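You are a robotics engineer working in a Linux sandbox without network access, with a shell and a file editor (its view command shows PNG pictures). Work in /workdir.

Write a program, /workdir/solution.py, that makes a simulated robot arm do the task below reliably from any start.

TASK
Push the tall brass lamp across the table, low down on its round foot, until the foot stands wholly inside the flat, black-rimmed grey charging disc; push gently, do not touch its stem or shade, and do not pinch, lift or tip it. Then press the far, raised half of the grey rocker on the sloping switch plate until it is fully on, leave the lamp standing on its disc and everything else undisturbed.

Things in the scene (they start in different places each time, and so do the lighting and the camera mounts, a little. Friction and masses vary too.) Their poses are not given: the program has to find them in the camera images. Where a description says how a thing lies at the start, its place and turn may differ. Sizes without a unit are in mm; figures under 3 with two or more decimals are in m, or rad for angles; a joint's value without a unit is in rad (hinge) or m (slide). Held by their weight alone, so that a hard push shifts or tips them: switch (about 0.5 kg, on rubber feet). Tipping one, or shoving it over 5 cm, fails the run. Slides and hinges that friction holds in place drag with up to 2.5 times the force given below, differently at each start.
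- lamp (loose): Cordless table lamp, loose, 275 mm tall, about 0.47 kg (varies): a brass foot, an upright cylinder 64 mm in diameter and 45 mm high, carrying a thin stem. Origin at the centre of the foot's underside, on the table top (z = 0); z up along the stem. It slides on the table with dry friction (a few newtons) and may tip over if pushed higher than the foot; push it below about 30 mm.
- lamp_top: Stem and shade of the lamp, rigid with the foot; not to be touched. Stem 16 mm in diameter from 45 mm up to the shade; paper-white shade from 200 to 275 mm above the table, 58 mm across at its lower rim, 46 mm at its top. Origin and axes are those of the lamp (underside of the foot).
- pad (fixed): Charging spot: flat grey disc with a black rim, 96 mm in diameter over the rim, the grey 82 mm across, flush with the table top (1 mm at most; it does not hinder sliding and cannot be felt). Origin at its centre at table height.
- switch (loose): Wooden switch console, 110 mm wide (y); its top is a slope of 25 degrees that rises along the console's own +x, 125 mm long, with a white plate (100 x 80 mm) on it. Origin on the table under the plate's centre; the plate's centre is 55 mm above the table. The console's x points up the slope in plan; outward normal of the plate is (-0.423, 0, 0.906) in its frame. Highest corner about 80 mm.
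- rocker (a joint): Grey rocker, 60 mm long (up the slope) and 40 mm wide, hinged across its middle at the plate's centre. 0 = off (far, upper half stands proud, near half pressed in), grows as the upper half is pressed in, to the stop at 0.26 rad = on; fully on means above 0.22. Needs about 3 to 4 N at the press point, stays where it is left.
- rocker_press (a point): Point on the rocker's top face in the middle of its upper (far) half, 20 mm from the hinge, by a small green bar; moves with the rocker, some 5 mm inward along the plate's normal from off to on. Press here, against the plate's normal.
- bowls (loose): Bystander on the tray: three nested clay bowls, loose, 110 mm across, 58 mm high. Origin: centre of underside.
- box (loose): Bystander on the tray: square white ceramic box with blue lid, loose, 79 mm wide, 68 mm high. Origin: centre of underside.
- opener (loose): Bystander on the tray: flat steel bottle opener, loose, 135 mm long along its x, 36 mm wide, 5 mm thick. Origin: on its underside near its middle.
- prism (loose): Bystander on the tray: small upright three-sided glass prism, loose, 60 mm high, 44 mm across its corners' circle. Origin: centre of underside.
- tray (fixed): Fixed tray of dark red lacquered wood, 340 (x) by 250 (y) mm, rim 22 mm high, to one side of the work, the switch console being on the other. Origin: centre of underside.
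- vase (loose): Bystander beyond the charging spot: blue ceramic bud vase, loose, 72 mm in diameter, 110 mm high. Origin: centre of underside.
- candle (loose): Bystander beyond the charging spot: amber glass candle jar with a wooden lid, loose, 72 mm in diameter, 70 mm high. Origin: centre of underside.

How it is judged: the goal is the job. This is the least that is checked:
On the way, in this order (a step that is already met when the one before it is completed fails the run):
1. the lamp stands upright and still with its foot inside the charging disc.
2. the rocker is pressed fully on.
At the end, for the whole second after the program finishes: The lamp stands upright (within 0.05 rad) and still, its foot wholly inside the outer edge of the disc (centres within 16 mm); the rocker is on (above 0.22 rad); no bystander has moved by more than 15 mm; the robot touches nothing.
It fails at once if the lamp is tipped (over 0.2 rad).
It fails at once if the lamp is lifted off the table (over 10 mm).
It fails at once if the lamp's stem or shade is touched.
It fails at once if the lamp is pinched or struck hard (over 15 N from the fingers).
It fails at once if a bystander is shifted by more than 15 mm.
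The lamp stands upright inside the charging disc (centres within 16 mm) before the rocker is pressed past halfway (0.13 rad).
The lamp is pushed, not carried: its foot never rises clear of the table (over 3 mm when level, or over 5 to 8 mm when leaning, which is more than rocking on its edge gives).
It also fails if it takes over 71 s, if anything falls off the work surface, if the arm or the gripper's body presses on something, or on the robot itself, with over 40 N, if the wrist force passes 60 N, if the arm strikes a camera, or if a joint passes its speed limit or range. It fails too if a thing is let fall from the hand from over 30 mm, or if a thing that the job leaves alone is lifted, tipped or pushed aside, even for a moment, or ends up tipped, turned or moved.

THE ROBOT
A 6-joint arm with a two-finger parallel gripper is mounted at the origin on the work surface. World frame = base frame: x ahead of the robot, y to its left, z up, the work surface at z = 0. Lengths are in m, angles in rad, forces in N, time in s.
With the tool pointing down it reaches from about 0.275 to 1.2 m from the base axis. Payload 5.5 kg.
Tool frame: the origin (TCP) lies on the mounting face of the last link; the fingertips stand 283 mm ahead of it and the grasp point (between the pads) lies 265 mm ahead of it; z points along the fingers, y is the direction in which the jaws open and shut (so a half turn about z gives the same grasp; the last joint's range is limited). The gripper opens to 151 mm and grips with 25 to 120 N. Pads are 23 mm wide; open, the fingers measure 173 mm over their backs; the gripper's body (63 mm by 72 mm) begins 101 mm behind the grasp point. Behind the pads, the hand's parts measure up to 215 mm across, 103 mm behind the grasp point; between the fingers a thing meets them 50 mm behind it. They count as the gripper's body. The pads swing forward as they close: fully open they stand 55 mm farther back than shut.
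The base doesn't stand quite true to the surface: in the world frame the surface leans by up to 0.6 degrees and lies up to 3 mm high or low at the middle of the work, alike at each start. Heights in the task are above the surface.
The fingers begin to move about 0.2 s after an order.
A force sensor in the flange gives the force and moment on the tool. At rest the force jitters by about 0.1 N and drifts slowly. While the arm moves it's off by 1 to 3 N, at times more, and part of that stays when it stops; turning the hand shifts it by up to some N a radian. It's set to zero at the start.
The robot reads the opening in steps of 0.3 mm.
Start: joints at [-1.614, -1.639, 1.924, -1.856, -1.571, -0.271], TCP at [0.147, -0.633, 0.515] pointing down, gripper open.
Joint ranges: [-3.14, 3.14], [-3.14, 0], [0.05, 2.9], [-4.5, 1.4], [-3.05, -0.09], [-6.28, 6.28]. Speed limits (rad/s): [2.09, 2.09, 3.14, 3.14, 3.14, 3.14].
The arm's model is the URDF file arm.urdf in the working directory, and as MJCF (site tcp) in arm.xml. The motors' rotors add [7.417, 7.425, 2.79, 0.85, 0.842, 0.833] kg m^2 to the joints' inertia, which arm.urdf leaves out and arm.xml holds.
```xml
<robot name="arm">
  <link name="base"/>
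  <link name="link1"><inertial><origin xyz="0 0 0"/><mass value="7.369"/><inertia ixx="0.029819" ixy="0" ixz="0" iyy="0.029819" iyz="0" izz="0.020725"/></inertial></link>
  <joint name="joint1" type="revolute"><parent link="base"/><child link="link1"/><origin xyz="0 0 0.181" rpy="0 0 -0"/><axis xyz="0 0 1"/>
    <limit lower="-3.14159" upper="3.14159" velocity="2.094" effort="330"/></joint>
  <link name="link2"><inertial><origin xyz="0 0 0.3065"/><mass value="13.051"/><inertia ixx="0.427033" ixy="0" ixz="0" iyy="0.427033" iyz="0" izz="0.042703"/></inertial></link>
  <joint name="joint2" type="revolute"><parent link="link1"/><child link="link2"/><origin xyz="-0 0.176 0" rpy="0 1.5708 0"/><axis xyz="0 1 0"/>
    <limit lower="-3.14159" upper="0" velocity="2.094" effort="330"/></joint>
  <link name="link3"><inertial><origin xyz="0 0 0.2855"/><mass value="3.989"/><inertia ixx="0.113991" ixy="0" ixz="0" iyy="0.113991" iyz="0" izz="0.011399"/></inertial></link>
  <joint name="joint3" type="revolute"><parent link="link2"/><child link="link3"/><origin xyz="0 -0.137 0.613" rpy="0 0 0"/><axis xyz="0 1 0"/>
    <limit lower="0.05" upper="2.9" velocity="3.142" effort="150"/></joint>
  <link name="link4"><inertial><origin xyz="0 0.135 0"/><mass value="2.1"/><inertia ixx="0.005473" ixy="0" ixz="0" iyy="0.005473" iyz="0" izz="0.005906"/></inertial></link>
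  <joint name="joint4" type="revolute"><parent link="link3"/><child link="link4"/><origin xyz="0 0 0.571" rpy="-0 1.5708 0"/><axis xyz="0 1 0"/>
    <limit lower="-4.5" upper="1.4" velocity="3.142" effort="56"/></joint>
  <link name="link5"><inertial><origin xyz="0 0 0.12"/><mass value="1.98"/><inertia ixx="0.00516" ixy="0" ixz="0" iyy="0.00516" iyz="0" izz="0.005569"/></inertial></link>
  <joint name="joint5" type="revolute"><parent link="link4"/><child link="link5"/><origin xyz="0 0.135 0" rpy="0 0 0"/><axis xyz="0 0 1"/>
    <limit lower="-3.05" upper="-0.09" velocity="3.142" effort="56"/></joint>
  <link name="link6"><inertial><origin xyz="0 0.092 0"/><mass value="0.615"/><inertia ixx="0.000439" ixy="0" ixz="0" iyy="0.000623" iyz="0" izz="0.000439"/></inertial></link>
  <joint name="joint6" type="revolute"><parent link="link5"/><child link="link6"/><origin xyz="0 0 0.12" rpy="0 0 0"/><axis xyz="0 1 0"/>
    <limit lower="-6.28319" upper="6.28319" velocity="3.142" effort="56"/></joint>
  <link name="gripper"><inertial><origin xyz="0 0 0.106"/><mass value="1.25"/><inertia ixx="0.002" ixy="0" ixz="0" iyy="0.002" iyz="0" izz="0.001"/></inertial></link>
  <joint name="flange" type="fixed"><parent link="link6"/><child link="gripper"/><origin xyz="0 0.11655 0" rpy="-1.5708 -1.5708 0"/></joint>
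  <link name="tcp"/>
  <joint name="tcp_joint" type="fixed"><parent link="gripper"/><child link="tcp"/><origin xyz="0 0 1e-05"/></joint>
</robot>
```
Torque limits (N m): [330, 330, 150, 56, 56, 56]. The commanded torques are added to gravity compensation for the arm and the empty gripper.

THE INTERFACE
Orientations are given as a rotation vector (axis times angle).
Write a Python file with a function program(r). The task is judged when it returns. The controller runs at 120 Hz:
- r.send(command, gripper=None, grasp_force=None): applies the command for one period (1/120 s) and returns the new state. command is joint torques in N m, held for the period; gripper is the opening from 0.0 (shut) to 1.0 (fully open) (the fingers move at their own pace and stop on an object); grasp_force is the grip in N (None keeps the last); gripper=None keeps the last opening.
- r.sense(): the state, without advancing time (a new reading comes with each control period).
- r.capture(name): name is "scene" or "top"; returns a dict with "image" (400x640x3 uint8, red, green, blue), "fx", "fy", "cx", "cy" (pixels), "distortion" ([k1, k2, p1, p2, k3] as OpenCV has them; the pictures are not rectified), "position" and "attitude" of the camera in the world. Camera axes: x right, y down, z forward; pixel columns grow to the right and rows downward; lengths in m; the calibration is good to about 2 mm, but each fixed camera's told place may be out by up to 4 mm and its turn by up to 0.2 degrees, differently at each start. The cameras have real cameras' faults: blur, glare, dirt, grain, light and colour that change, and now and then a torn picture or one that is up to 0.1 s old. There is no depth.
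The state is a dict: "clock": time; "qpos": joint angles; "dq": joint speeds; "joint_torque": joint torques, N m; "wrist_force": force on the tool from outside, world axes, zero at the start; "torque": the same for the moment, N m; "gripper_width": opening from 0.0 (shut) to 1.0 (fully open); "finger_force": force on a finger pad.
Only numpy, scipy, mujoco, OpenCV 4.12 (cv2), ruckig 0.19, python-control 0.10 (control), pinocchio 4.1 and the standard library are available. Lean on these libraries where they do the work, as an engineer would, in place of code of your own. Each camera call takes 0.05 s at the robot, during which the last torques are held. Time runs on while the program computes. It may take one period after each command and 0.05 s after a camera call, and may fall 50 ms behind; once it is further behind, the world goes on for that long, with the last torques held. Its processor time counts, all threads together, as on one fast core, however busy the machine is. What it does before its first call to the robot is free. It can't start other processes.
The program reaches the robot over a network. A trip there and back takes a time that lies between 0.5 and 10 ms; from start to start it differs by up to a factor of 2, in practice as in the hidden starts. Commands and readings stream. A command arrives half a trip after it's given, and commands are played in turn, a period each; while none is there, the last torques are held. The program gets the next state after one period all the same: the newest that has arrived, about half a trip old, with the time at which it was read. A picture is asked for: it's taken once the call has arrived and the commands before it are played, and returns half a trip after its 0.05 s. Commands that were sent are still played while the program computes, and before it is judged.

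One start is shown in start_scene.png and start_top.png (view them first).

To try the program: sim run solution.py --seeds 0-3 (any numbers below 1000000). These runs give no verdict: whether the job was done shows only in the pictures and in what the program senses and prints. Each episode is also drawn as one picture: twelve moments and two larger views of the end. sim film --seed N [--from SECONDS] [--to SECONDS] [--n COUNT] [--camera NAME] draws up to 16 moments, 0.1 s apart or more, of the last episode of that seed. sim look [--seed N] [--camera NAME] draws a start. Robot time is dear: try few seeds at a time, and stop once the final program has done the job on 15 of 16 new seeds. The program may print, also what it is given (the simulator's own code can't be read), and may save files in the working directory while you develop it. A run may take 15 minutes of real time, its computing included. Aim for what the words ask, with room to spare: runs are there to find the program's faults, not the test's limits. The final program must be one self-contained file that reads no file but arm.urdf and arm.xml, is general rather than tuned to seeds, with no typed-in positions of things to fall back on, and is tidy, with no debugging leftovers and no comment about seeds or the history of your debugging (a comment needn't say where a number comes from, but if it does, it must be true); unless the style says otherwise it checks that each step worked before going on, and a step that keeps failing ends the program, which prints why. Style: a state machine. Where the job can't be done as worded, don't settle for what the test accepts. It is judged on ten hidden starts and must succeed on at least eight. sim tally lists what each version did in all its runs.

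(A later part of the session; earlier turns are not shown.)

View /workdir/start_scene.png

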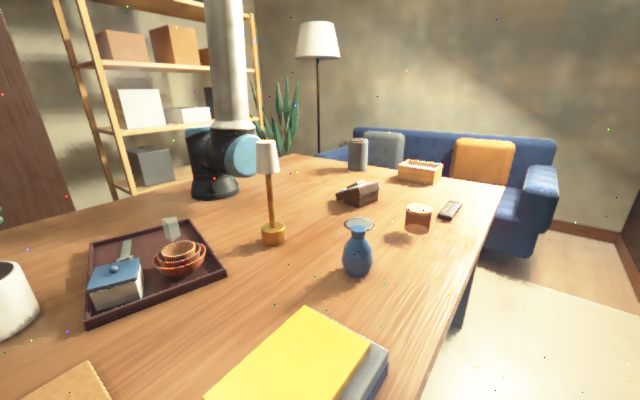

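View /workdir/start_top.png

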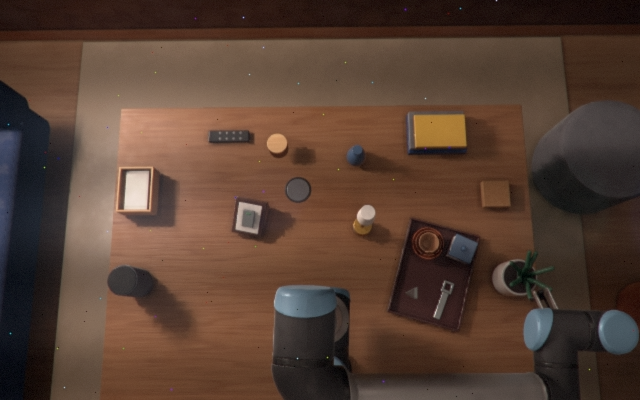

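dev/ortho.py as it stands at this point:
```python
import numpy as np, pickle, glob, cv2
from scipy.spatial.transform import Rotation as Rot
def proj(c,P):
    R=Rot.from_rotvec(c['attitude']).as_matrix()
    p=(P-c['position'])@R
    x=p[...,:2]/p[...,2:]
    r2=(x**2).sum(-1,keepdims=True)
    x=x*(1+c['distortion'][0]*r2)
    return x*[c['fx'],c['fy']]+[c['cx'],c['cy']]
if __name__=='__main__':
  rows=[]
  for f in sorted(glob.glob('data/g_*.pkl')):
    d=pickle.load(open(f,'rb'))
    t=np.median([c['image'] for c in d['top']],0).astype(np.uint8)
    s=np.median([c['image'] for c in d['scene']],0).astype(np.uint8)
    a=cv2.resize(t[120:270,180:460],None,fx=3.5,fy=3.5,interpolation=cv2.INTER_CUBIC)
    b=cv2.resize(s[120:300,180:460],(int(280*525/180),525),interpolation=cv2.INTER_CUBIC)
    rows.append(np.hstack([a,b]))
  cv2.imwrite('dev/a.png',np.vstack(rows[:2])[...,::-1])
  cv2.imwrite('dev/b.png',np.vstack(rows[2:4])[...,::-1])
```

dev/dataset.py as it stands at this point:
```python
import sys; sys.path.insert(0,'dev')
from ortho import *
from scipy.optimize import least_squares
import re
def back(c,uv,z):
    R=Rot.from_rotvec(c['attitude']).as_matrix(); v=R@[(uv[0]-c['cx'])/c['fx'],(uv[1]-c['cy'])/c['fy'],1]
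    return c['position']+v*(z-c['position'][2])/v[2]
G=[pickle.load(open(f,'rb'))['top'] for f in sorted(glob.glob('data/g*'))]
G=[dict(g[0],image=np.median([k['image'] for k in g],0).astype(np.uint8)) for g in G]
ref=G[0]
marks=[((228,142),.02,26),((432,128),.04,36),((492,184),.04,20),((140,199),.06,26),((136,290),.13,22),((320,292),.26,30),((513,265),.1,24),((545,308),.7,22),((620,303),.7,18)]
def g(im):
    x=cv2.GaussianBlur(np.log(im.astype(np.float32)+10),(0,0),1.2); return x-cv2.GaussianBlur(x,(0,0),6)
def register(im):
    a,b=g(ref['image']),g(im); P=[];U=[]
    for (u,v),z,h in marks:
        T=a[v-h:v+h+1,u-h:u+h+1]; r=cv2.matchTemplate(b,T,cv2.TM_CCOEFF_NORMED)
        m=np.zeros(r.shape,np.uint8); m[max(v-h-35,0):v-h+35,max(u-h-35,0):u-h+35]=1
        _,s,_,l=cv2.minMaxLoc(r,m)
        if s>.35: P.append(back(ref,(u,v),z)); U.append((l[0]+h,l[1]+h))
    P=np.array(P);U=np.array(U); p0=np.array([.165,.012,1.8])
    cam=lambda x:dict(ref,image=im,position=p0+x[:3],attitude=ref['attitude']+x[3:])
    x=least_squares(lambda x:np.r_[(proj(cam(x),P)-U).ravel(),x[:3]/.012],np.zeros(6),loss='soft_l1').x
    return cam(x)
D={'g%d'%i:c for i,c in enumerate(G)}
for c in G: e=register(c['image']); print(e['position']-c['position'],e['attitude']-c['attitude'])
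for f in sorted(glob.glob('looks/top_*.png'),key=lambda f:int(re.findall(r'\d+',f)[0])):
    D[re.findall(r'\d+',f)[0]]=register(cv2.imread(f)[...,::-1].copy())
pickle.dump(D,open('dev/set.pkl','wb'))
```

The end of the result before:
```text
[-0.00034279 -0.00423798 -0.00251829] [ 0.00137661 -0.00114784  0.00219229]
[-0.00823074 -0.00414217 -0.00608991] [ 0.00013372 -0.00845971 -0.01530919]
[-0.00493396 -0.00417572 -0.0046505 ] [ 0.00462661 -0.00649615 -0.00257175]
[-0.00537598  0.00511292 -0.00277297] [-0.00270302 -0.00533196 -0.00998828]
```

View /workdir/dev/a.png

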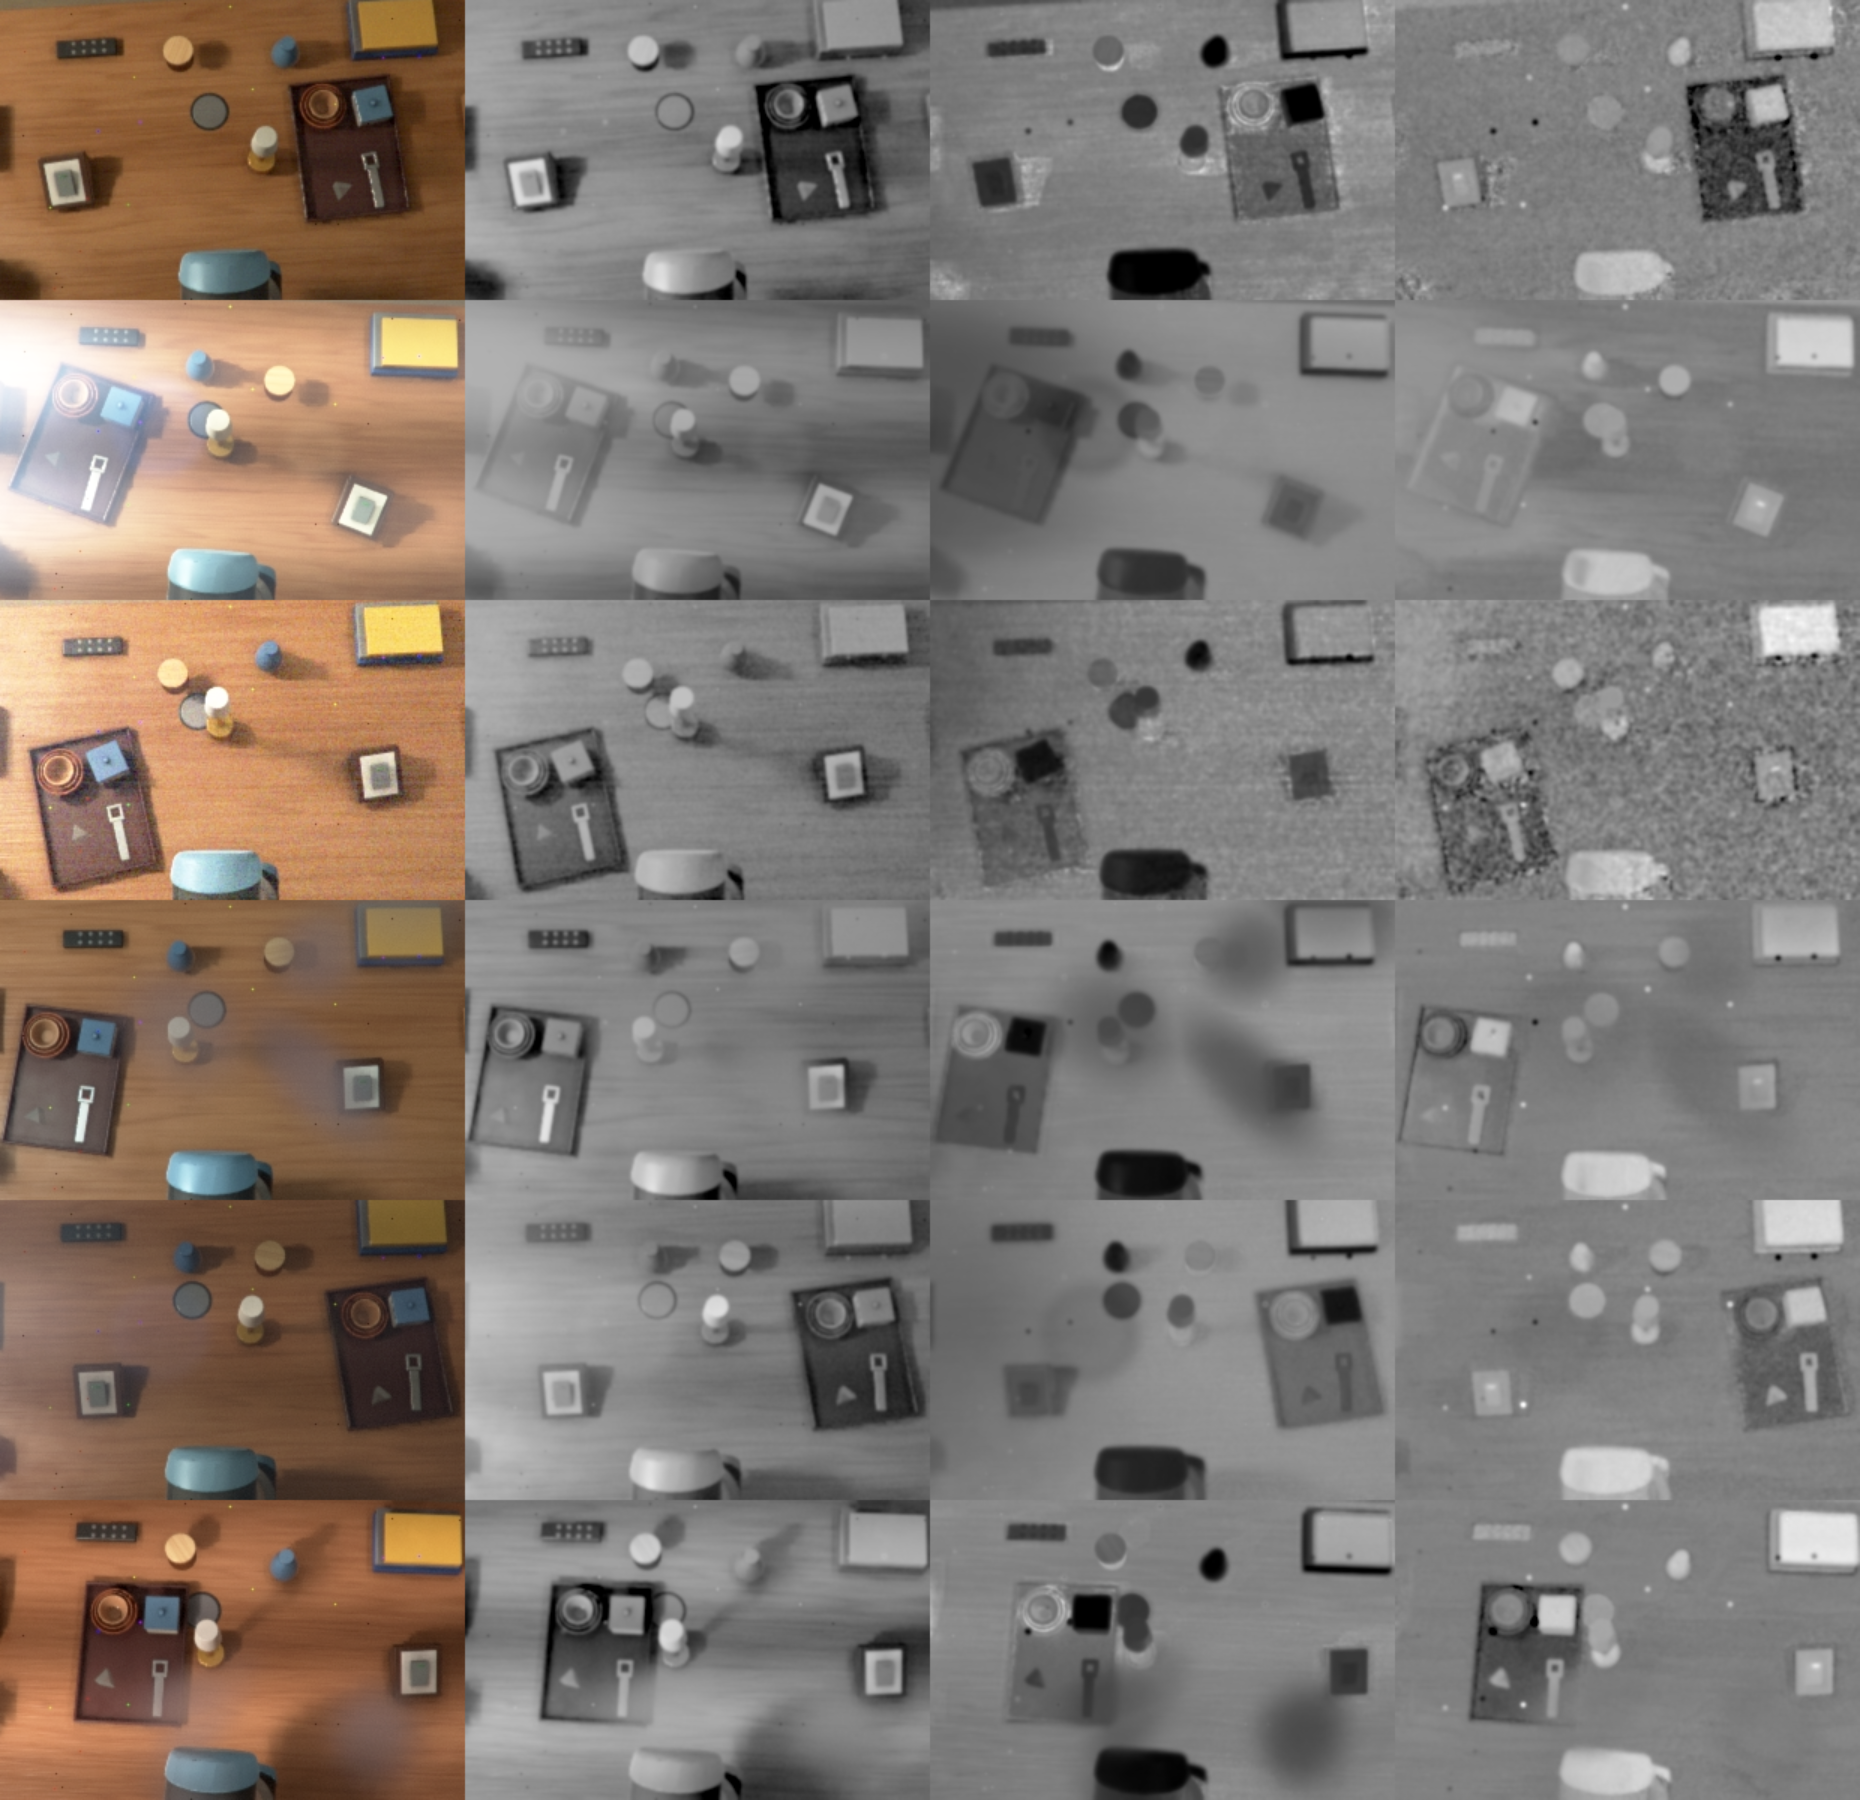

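```bash
cd /workdir; cat > dev/vision.py <<'E'
import cv2
import numpy as np
from dataclasses import dataclass
from scipy.spatial.transform import Rotation

FOOT_RADIUS = 0.032
DISC_RADIUS = 0.048
SLOPE = np.radians(25)
PLATE_HEIGHT = 0.055
WORK_AREA = ((0.25, 0.95), (-0.62, 0.62))

class StepFailed(Exception):
    """A step did not work; the message says why."""

#VISION
# Colour contrasts, as weights on (brightness, yellowness, greenness).
BRIGHTER = np.array([1.0, 0.0, 0.0])
YELLOWER = np.array([0.0, 1.0, 0.0])
GREENER = np.array([0.0, 0.0, 3.0])


def edges(low, high, normal, contrast):
    """Rows of an outline model: a point of an edge at the bottom and at the top of a wall,
    the wall's outward normal, and how the colour inside differs from that outside."""
    return np.stack(np.broadcast_arrays(low, high, normal, contrast), axis=1)


def round_edges(low, high, contrast, arc=(0, 360), step=15):
    """Outline of an upright cone between two (radius, height); angle 0 faces away from the camera."""
    angle = np.radians(np.arange(arc[0] + step / 2, arc[1], step))
    normal = np.c_[np.cos(angle), np.sin(angle), 0 * angle]
    return edges(*(radius * normal + [0, 0, z] for radius, z in (low, high)), normal, contrast)


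def square_edges(length, width, height, contrast, count):
    """Outline of an upright box."""
    along = (np.arange(count) + 0.5) / count * 1.8 - 0.9
    half = np.array([length, width, 0]) / 2
    sides = []
    for x, y in ((1, 0), (0, 1), (-1, 0), (0, -1)):
        low = ([x, y, 0] + np.outer(along, [-y, x, 0])) * half
        sides.append(edges(low, low + [0, 0, height], [x, y, 0], contrast))
    return np.vstack(sides)


def on_plate(rows, up_slope=0.0, proud=0.0):
    """Outline rows moved from the switch plate's frame into the console's."""
    rows = rows.copy()
    rows[:, :2] += [up_slope, 0, proud]
    rows[:, :3] = rows[:, :3] @ Rotation.from_euler("y", -SLOPE).as_matrix().T
    rows[:, :2, 2] += PLATE_HEIGHT
    return rows


@dataclass
class Shape:
    """How a thing looks from above."""
    name: str
    rows: np.ndarray
    min_score: float
    grid: float = 0.006      # spacing of the coarse search
    turns: tuple = ()        # headings to try; none for a round thing


def headings(span, step):
    return tuple(np.radians(np.arange(-span / 2, span / 2, step)))


SHADE = (0.029, 0.200), (0.023, 0.275)
FOOT = (FOOT_RADIUS, 0.0), (FOOT_RADIUS, 0.045)
LAMP = Shape("lamp", np.vstack([
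    round_edges(*SHADE, BRIGHTER, (-105, 105)),
    round_edges(*SHADE, -YELLOWER, (60, 300)),
    round_edges(*FOOT, YELLOWER, (75, 285)),
    round_edges(FOOT[1], FOOT[1], GREENER + BRIGHTER / 2, (75, 285))]), 0.4)
DISC = Shape("charging disc", np.vstack([
    round_edges((DISC_RADIUS, 0), (DISC_RADIUS, 0), -BRIGHTER - YELLOWER),
    round_edges((0.041, 0), (0.041, 0), BRIGHTER)]), 0.3, grid=0.004)
SWITCH = Shape("switch", np.vstack([
    on_plate(square_edges(0.100, 0.080, 0, BRIGHTER, 6)),
    on_plate(square_edges(0.060, 0.040, 0, -BRIGHTER, 3), proud=0.005)]), 0.5,
    grid=0.008, turns=headings(360, 15))
TRAY = Shape("tray", square_edges(0.340, 0.250, 0.022, -BRIGHTER / 2 - YELLOWER, 12), 0.4,
             grid=0.014, turns=headings(180, 6))
VASE = Shape("vase", round_edges((0.034, 0.035), (0.030, 0.060), -YELLOWER / 3), 0.3)
CANDLE = Shape("candle", round_edges((0.036, 0.070), (0.036, 0.070), BRIGHTER / 2 + GREENER / 2), 0.3)


class View:
    """The top camera's view, in which outline models are searched for."""

    def __init__(self, shots, breathe):
        self.breathe = breathe  # called between pieces of work, to keep the arm under control
        self.camera = shots[-1]
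        self.position = np.asarray(self.camera["position"], np.float32)
        self.axes = Rotation.from_rotvec(self.camera["attitude"]).as_matrix().astype(np.float32)
        strips = []
        for strip in np.array_split(np.stack([shot["image"] for shot in shots]), 8, axis=1):
            strips.append(np.median(strip, axis=0))
            breathe()
        image = cv2.GaussianBlur(np.vstack(strips).astype(np.float32), (0, 0), 0.6)
        mix = np.array([[1 / 3, 1 / 3, 1 / 3], [1, 0, -1], [-0.6, 1, -0.4]], np.float32)
        self.colour = cv2.transform(np.log(image + 8), mix)

    def sample(self, points):
        """Colours seen at a 2-D array of world points."""
        camera = self.camera
        local = (points - self.position) @ self.axes
        x, y = local[..., 0] / local[..., 2], local[..., 1] / local[..., 2]
        k1, k2, p1, p2, k3 = map(float, camera["distortion"])
        r2 = x * x + y * y
        radial = 1 + r2 * (k1 + r2 * (k2 + r2 * k3))
        u = camera["fx"] * (x * radial + 2 * p1 * x * y + p2 * (r2 + 2 * x * x)) + camera["cx"]
        v = camera["fy"] * (y * radial + 2 * p2 * x * y + p1 * (r2 + 2 * y * y)) + camera["cy"]
        return cv2.remap(self.colour, u.astype(np.float32), v.astype(np.float32), cv2.INTER_LINEAR,
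                         borderMode=cv2.BORDER_REPLICATE)

    def contrasts(self, shape, poses, reach):
        """For each pose (x, y, heading), the expected contrast found across each of the shape's edges."""
        poses = poses.astype(np.float32)
        low, high, normal, contrast = shape.rows.astype(np.float32).transpose(1, 0, 2)
        sight = poses[:, :2] - self.position[:2]
        bearing = np.arctan2(sight[:, 1], sight[:, 0])
        heading = poses[:, 2] if shape.turns else bearing
        cos, sin = np.cos(heading), np.sin(heading)
        turn = np.zeros((len(poses), 3, 3), np.float32)
        turn[:, 0, 0], turn[:, 0, 1], turn[:, 1, 0], turn[:, 1, 1], turn[:, 2, 2] = cos, sin, -sin, cos, 1
        origin = (poses * np.float32([1, 1, 0]))[:, None]
        low, high, normal = low @ turn + origin, high @ turn + origin, normal @ turn
        facing = np.einsum("kni,kni->kn", normal, low - self.position) < 0
        edge = np.where(facing[..., None], low, high)
        across = self.sample(edge - reach * normal) - self.sample(edge + reach * normal)
        return np.einsum("kni,ni->kn", across, contrast)

    def best(self, shape, poses, reach, full=0.12):
        """The best of the poses and its score; a contrast counts up to about `full`."""
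        scores = []
        for piece in np.array_split(poses, 1 + len(poses) * len(shape.rows) // 40000):
            scores.append(np.tanh(self.contrasts(shape, piece, reach) / full).mean(axis=1))
            self.breathe()
        scores = np.concatenate(scores)
        return poses[scores.argmax()], scores.max()

    def find(self, shape, area=WORK_AREA, taken=()):
        """Pose of the shape in the area, leaving out the places that `taken` obstacles fill."""
        ranges = [np.arange(*limits, shape.grid) for limits in area] + [shape.turns or [0.0]]
        poses = np.stack(np.meshgrid(*ranges), axis=-1).reshape(-1, 3)
        for thing in taken:
            poses = poses[thing.distance(poses * [1, 1, 0]) > 0.02]
        pose, _ = self.best(shape, poses, shape.grid)
        turn = shape.turns[1] - shape.turns[0] if shape.turns else 0.0
        ticks = np.linspace(-1, 1, 7)
        around = np.unique(np.stack(np.meshgrid(ticks * shape.grid, ticks * shape.grid, ticks * turn),
                                    axis=-1).reshape(-1, 3), axis=0)
        for scale in (1.0, 0.4, 0.15):
            pose, _ = self.best(shape, pose + scale * around, max(0.003, scale * shape.grid / 2), full=0.5)
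        _, score = self.best(shape, pose[None], 0.004)
        self.score = score
        return pose
#END
E
cat > dev/vtest.py <<'E'
import sys,pickle,time; sys.path.insert(0,'dev')
from vision import *
from ortho import proj
from multiprocessing import Pool
cv2.setNumThreads(1)
D=pickle.load(open('dev/set.pkl','rb'))
class C:
    def __init__(s,p,r): s.p=p[:2];s.r=r
    def distance(s,P): return np.linalg.norm(P[:,:2]-s.p,axis=1)-s.r
def draw(im,c,sh,p,o,k):
    h=p[2] if sh.turns else np.arctan2(*(p[:2]-c['position'][:2])[::-1])
    R=Rotation.from_euler('z',h).as_matrix(); lo,hi,n=[sh.rows[:,i]@R.T for i in range(3)]; lo=lo+[*p[:2],0]; hi=hi+[*p[:2],0]
    e=np.where((((lo-c['position'])*n).sum(1)<0)[:,None],lo,hi)
    for u in (proj(c,e)-o+.5)*k-.5: cv2.circle(im,(int(round(u[0])),int(round(u[1]))),1,(0,255,0),-1)
def one(k):
    c=D[k]; t=time.process_time(); v=View([c],lambda:None); out={}; s=k.ljust(3)
    for sh in (LAMP,DISC,SWITCH,TRAY,VASE,CANDLE):
        tk=[C(out['lamp'],.04),C(out['charging disc'],.02),C(out['switch'],.06),C(out['tray'],.17)] if sh in (VASE,CANDLE) else []
        p=v.find(sh,taken=tk); out[sh.name]=p; sc=v.score
        v.find(sh,taken=tk+[C(p,.02)]); 
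        s+=' %s(%.3f %.3f%s) %.2f/%.2f'%(sh.name[:2],p[0],p[1],' %4.0f'%np.degrees(p[2]) if sh.turns else '',sc,v.score)
    im=cv2.resize(c['image'][110:310,160:490],None,fx=2,fy=2,interpolation=cv2.INTER_CUBIC)
    for sh in (LAMP,DISC,SWITCH,TRAY,VASE,CANDLE): draw(im,c,sh,out[sh.name],[160,110],2)
    cv2.putText(im,k,(3,14),0,.5,(255,255,255))
    return s+' t%.1f'%((time.process_time()-t)/2),im,out
Shape.__eq__=lambda a,b:a is b
if __name__=='__main__':
    R=Pool(4).map(one,list(D))
    for r in R: print(r[0])
    pickle.dump({k:r[2] for k,r in zip(D,R)},open('dev/poses.pkl','wb'))
    ims=[r[1] for r in R]; ims+= [ims[0]*0]*(-len(ims)%12)
    for j in range(len(ims)//12): cv2.imwrite(f'dev/v{j}.png',np.vstack([np.hstack(ims[j*12+i*3:j*12+i*3+3]) for i in range(4)])[...,::-1])
E
OMP_NUM_THREADS=1 python dev/vtest.py
```

```text
g0  la(0.521 -0.069) 0.78/0.60 ch(0.657 0.047) 1.00/0.54 sw(0.494 0.391    7) 0.93/0.72 tr(0.545 -0.281    3) 0.96/0.50 va(0.784 -0.147) 0.91/0.53 ca(0.795 0.113) 0.97/0.58 t6.1
g1  la(0.563 0.084) 0.88/0.37 ch(0.632 -0.006) 0.99/0.54 sw(0.515 -0.270    2) 0.99/0.67 tr(0.581 0.410   -8) 0.91/0.54 va(0.778 0.178) 0.67/0.60 ca(0.785 -0.137) 0.99/0.55 t5.4
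g2  la(0.442 0.018) 0.84/0.45 ch(0.626 -0.017) 1.00/0.55 sw(0.478 -0.259    5) 0.95/0.80 tr(0.352 0.416   10) 0.92/0.41 va(0.767 -0.143) 0.86/0.48 ca(0.739 0.178) 0.98/0.60 t5.9
g3  la(0.469 0.060) 0.78/0.45 ch(0.664 0.084) 0.85/0.59 sw(0.453 -0.257    6) 0.96/0.63 tr(0.547 0.402   -3) 0.89/0.60 va(0.721 -0.129) 0.89/0.42 ca(0.732 0.168) 0.91/0.72 t6.9
4   la(0.483 -0.076) 0.89/0.52 ch(0.658 -0.024) 0.99/0.51 sw(0.521 0.423   12) 0.94/0.70 tr(0.525 -0.269    1) 0.95/0.48 va(0.772 -0.143) 0.89/0.47 ca(0.762 0.149) 0.94/0.58 t6.1
5   la(0.584 0.052) 0.88/0.42 ch(0.633 -0.022) 0.98/0.55 sw(0.367 0.402   10) 0.99/0.73 tr(0.432 -0.266    8) 0.91/0.51 va(0.788 0.110) 0.74/0.39 ca(0.807 -0.148) 0.98/0.48 t6.9
6   la(0.565 0.075) 0.80/0.49 ch(0.674 0.029) 0.92/0.54 sw(0.524 -0.287   -9) 0.98/0.75 tr(0.408 0.406   10) 0.94/0.41 va(0.736 0.147) 0.89/0.54 ca(0.804 -0.140) 0.96/0.64 t6.8
7   la(0.531 0.124) 0.89/0.47 ch(0.643 0.076) 1.00/0.65 sw(0.626 0.340  -24) 0.98/0.64 tr(0.387 -0.314  -17) 0.94/0.57 va(0.749 -0.166) 0.87/0.70 ca(0.791 0.102) 0.99/0.69 t6.6
8   la(0.450 0.080) 0.87/0.53 ch(0.672 -0.021) 1.00/0.47 sw(0.395 -0.358  -21) 0.98/0.71 tr(0.531 0.303   -9) 0.95/0.49 va(0.786 0.133) 0.89/0.48 ca(0.756 -0.144) 0.98/0.63 t6.9
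9   la(0.617 0.031) 0.88/0.39 ch(0.664 0.085) 0.73/0.55 sw(0.477 -0.339    6) 0.98/0.64 tr(0.433 0.333   12) 0.85/0.49 va(0.786 -0.094) 0.81/0.51 ca(0.740 0.138) 0.96/0.57 t6.0
10  la(0.506 -0.061) 0.89/0.48 ch(0.654 -0.073) 0.97/0.52 sw(0.400 -0.293   -2) 0.99/0.66 tr(0.588 0.351  -10) 0.93/0.52 va(0.759 -0.108) 0.86/0.49 ca(0.783 0.151) 0.97/0.61 t6.1
11  la(0.567 0.049) 0.64/0.39 ch(0.636 0.085) 0.63/0.59 sw(0.421 -0.289  -20) 0.93/0.56 tr(0.563 0.379  -17) 0.76/0.43 va(0.760 0.110) 0.61/0.33 ca(0.722 -0.086) 0.96/0.50 t6.4
12  la(0.575 0.124) 0.89/0.48 ch(0.648 -0.055) 0.99/0.57 sw(0.606 -0.347  -14) 0.97/0.77 tr(0.529 0.351    3) 0.94/0.49 va(0.800 0.199) 0.78/0.71 ca(0.811 -0.171) 0.96/0.54 t5.6
13  la(0.424 0.083) 0.88/0.54 ch(0.633 0.090) 0.99/0.62 sw(0.383 0.343    0) 0.95/0.59 tr(0.529 -0.349   10) 0.93/0.50 va(0.751 0.136) 0.74/0.43 ca(0.736 -0.140) 0.98/0.53 t6.1
14  la(0.552 -0.074) 0.93/0.45 ch(0.662 0.010) 1.00/0.58 sw(0.445 -0.442    9) 0.97/0.71 tr(0.463 0.226    1) 0.86/0.36 va(0.805 0.100) 0.78/0.41 ca(0.769 -0.125) 0.96/0.51 t7.0
15  la(0.466 -0.063) 0.90/0.51 ch(0.657 -0.071) 0.99/0.58 sw(0.509 0.375   -5) 0.99/0.72 tr(0.364 -0.286  -18) 0.97/0.50 va(0.739 -0.158) 0.84/0.42 ca(0.761 0.161) 0.96/0.49 t5.8
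16  la(0.502 0.055) 0.83/0.46 ch(0.663 -0.094) 1.00/0.57 sw(0.664 0.278  -22) 0.98/0.73 tr(0.520 -0.384   -8) 0.95/0.59 va(0.795 -0.146) 0.83/0.43 ca(0.757 0.158) 0.96/0.56 t5.8
17  la(0.473 -0.025) 0.88/0.44 ch(0.640 -0.022) 1.00/0.50 sw(0.511 -0.346   -7) 0.93/0.68 tr(0.484 0.350    6) 0.88/0.44 va(0.733 0.108) 0.89/0.40 ca(0.752 -0.190) 0.98/0.61 t5.6
18  la(0.536 0.084) 0.92/0.43 ch(0.679 0.013) 1.00/0.53 sw(0.465 -0.272   -5) 0.98/0.69 tr(0.432 0.389    5) 0.88/0.51 va(0.808 -0.079) 0.83/0.49 ca(0.768 0.106) 0.95/0.52 t7.0
19  la(0.487 -0.043) 0.83/0.48 ch(0.643 0.043) 0.98/0.61 sw(0.417 0.380   19) 0.96/0.73 tr(0.457 -0.294    5) 0.98/0.57 va(0.769 0.159) 0.85/0.46 ca(0.725 -0.109) 0.95/0.58 t6.6
20  la(0.461 0.027) 0.87/0.55 ch(0.648 -0.085) 0.92/0.53 sw(0.423 0.459   11) 0.92/0.75 tr(0.445 -0.236    3) 0.94/0.48 va(0.756 0.109) 0.86/0.41 ca(0.758 -0.145) 0.97/0.58 t6.5
21  la(0.526 -0.004) 0.90/0.47 ch(0.659 0.098) 0.99/0.61 sw(0.560 0.375  -29) 0.99/0.72 tr(0.383 -0.280  -16) 0.98/0.52 va(0.743 -0.128) 0.89/0.49 ca(0.772 0.160) 0.95/0.60 t6.1
22  la(0.532 0.074) 0.89/0.68 ch(0.647 0.101) 0.68/0.53 sw(0.509 -0.412    6) 0.98/0.78 tr(0.535 0.253    0) 0.83/0.44 va(0.759 -0.093) 0.87/0.50 ca(0.779 0.155) 0.99/0.64 t6.2
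23  la(0.579 0.077) 0.84/0.58 ch(0.661 0.071) 0.76/0.50 sw(0.610 -0.354   17) 0.99/0.71 tr(0.355 0.295   19) 0.88/0.29 va(0.783 -0.128) 0.72/0.52 ca(0.745 0.159) 0.98/0.62 t5.6
24  la(0.480 -0.085) 0.83/0.54 ch(0.656 0.014) 1.00/0.53 sw(0.408 -0.429    5) 0.99/0.71 tr(0.413 0.245    0) 0.91/0.48 va(0.790 0.138) 0.90/0.59 ca(0.792 -0.136) 0.98/0.61 t7.1
25  la(0.444 0.008) 0.87/0.51 ch(0.630 -0.061) 1.00/0.56 sw(0.575 0.323   -7) 0.89/0.76 tr(0.389 -0.325  -18) 0.96/0.52 va(0.756 -0.104) 0.83/0.41 ca(0.732 0.176) 0.97/0.57 t6.9
26  la(0.445 -0.095) 0.88/0.45 ch(0.670 0.010) 1.00/0.60 sw(0.593 -0.391    4) 0.98/0.68 tr(0.526 0.266    2) 0.95/0.39 va(0.776 -0.129) 0.86/0.45 ca(0.808 0.129) 0.96/0.58 t6.1
27  la(0.455 0.042) 0.75/0.53 ch(0.674 0.060) 1.00/0.49 sw(0.504 -0.380  -10) 0.94/0.79 tr(0.584 0.275   -9) 0.97/0.48 va(0.745 -0.151) 0.89/0.50 ca(0.814 0.101) 0.96/0.64 t6.2
28  la(0.437 0.151) 0.82/0.45 ch(0.632 -0.033) 1.00/0.60 sw(0.431 0.269   -3) 0.94/0.57 tr(0.453 -0.399    6) 0.98/0.40 va(0.817 0.155) 0.88/0.47 ca(0.764 -0.152) 0.96/0.60 t6.6
29  la(0.551 0.014) 0.82/0.47 ch(0.635 -0.094) 1.00/0.43 sw(0.422 -0.327    9) 0.99/0.66 tr(0.408 0.322    1) 0.97/0.41 va(0.754 -0.127) 0.92/0.56 ca(0.800 0.166) 0.94/0.58 t5.9
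30  la(0.427 -0.091) 0.85/0.62 ch(0.670 0.073) 0.72/0.55 sw(0.446 -0.412  -21) 0.97/0.65 tr(0.545 0.245  -13) 0.93/0.47 va(0.771 -0.151) 0.88/0.53 ca(0.786 0.159) 0.96/0.59 t6.4
31  la(0.623 -0.166) 0.94/0.45 ch(0.661 -0.091) 0.99/0.54 sw(0.382 -0.309  -14) 0.85/0.61 tr(0.526 0.359  -17) 0.86/0.47 va(0.786 0.146) 0.84/0.58 ca(0.757 -0.140) 0.99/0.63 t6.3
32  la(0.573 -0.041) 0.79/0.42 ch(0.662 0.094) 0.97/0.64 sw(0.432 0.311    1) 0.87/0.66 tr(0.519 -0.373    8) 0.96/0.53 va(0.758 0.106) 0.78/0.57 ca(0.748 -0.093) 0.96/0.59 t5.2
33  la(0.494 0.047) 0.82/0.49 ch(0.658 -0.026) 1.00/0.59 sw(0.435 0.386   -6) 0.99/0.73 tr(0.443 -0.296   -1) 0.99/0.52 va(0.781 0.200) 0.91/0.53 ca(0.792 -0.129) 0.97/0.59 t5.3
34  la(0.420 0.074) 0.82/0.50 ch(0.653 0.058) 0.99/0.52 sw(0.374 0.402   26) 0.97/0.74 tr(0.487 -0.258   14) 0.97/0.53 va(0.806 0.109) 0.88/0.52 ca(0.746 -0.133) 0.97/0.66 t7.1
35  la(0.496 -0.097) 0.93/0.44 ch(0.634 -0.100) 1.00/0.60 sw(0.422 -0.404    2) 0.99/0.65 tr(0.554 0.255  -10) 0.97/0.46 va(0.752 -0.119) 0.88/0.47 ca(0.804 0.137) 0.95/0.57 t6.3
36  la(0.575 -0.004) 0.86/0.38 ch(0.662 0.003) 0.74/0.57 sw(0.550 0.379   -7) 0.93/0.70 tr(0.495 -0.287   -3) 0.97/0.46 va(0.773 0.163) 0.64/0.42 ca(0.793 -0.100) 0.97/0.59 t6.1
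37  la(0.615 0.042) 0.89/0.49 ch(0.682 0.039) 0.61/0.60 sw(0.385 -0.302    2) 0.98/0.73 tr(0.455 0.371   -8) 0.96/0.47 va(0.761 0.132) 0.87/0.51 ca(0.791 -0.153) 0.96/0.63 t5.4
38  la(0.425 -0.070) 0.84/0.51 ch(0.677 -0.091) 0.92/0.59 sw(0.371 0.397    2) 0.92/0.74 tr(0.507 -0.259   13) 0.95/0.49 va(0.747 -0.181) 0.91/0.53 ca(0.745 0.181) 0.97/0.57 t5.6
39  la(0.547 0.109) 0.69/0.40 ch(0.657 0.058) 0.86/0.51 sw(0.453 -0.305    4) 0.94/0.68 tr(0.485 0.390   -6) 0.95/0.52 va(0.780 0.123) 0.76/0.41 ca(0.781 -0.117) 0.89/0.59 t5.1
```

View /workdir/dev/v0.png

View /workdir/dev/v2.png

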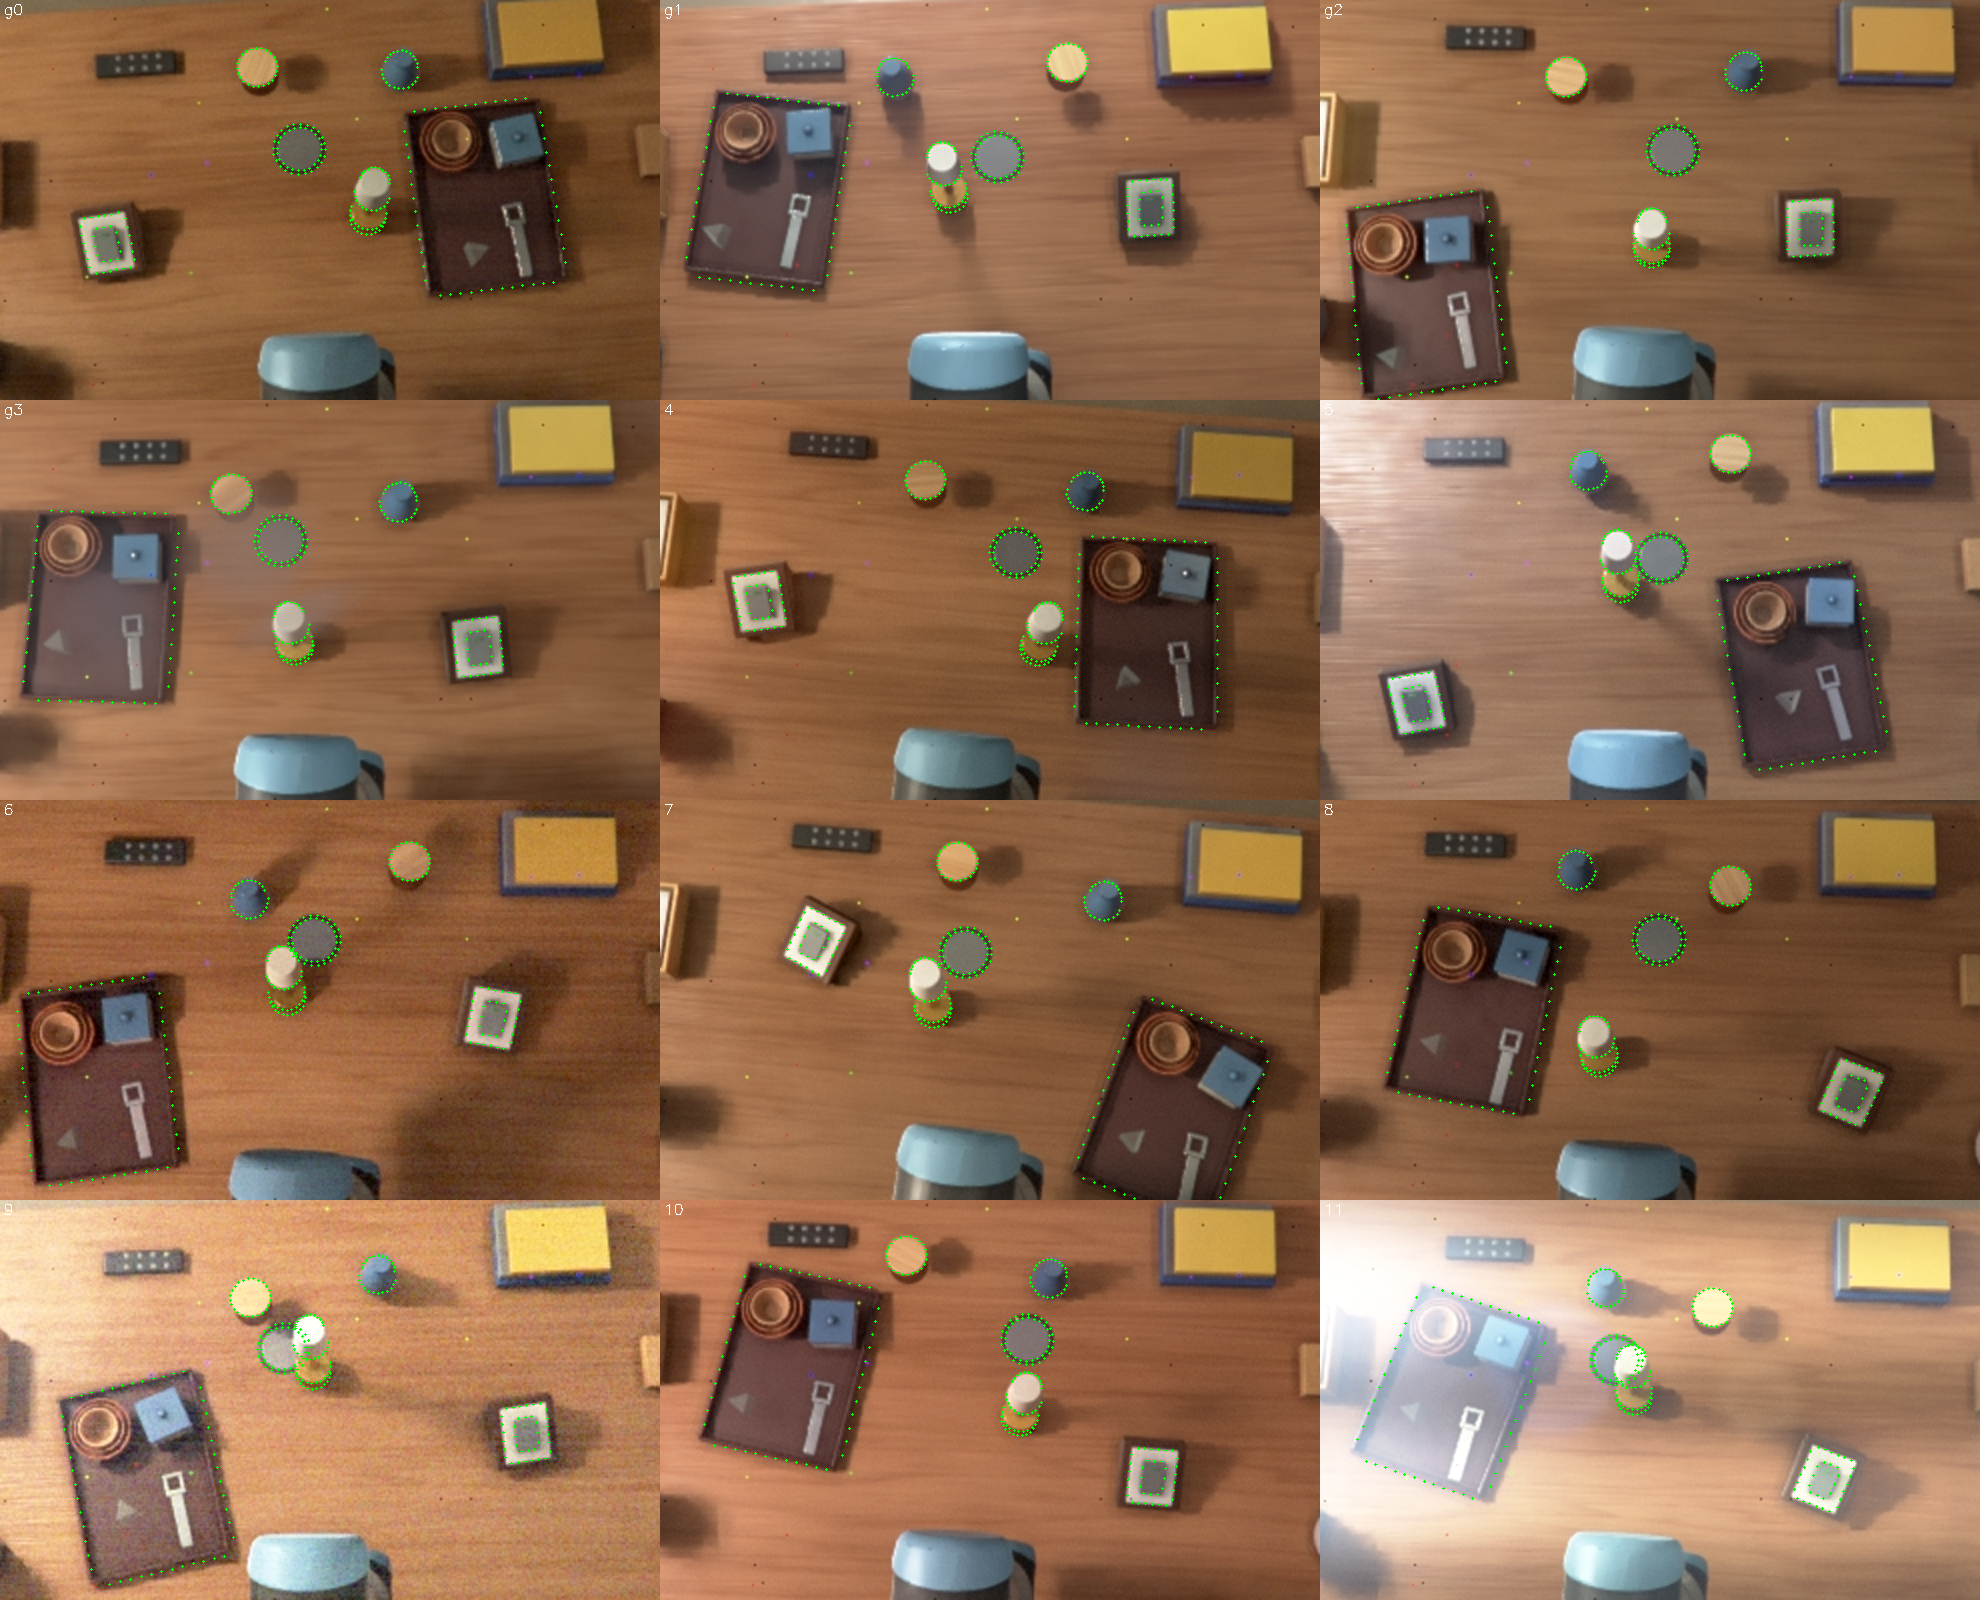

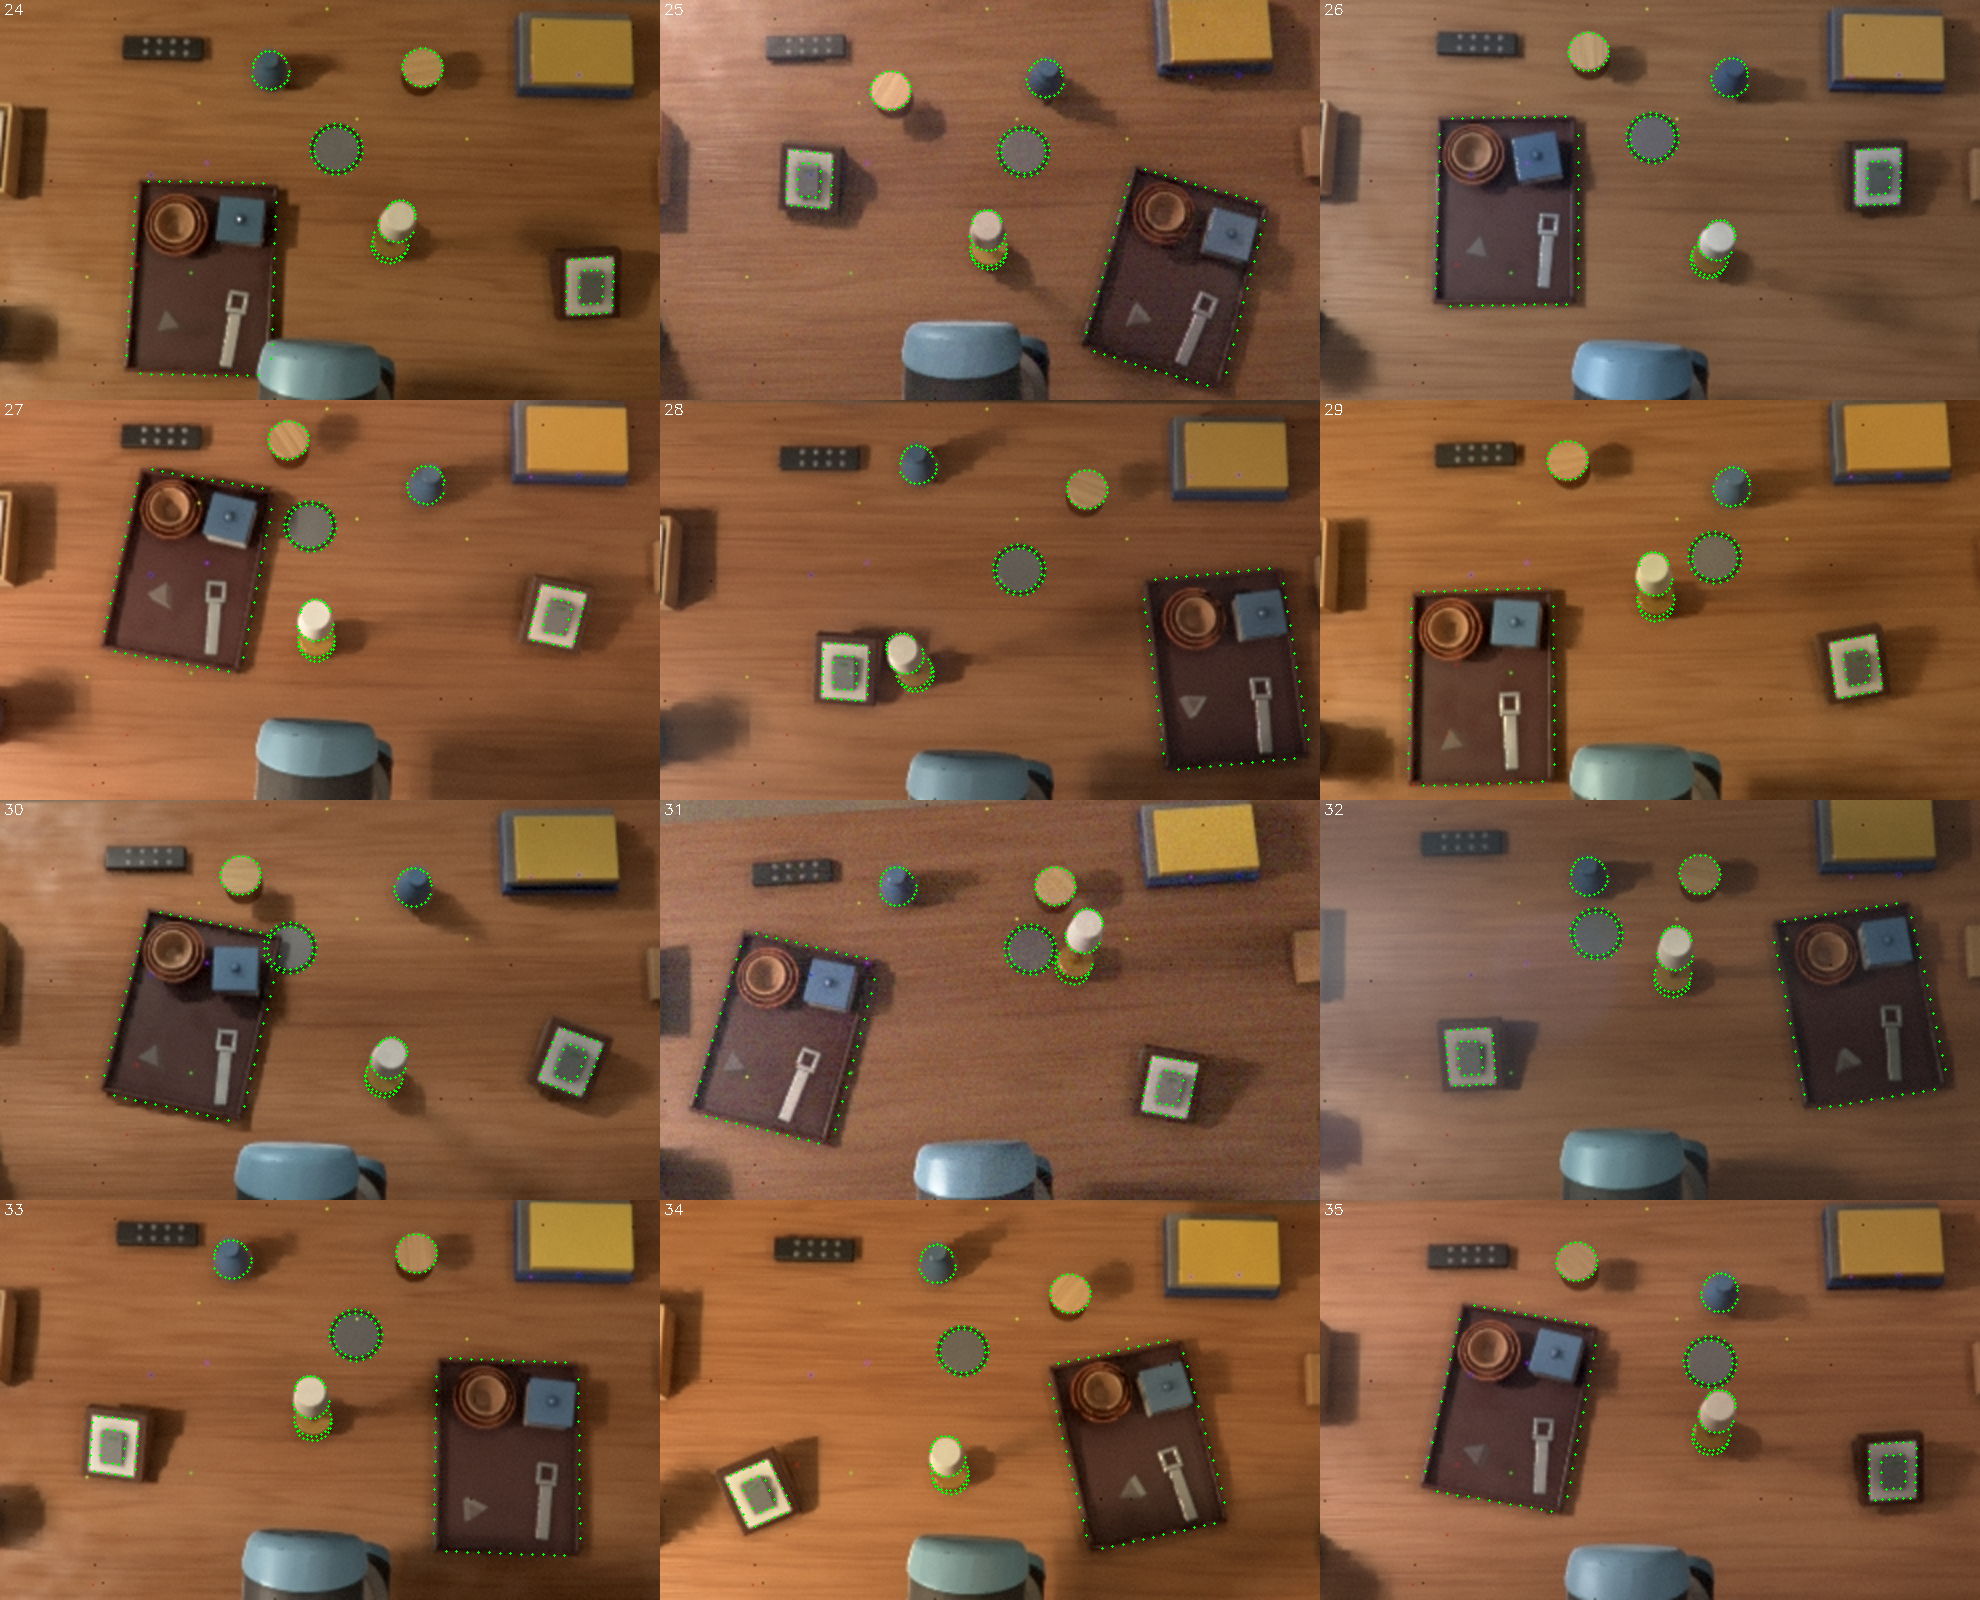

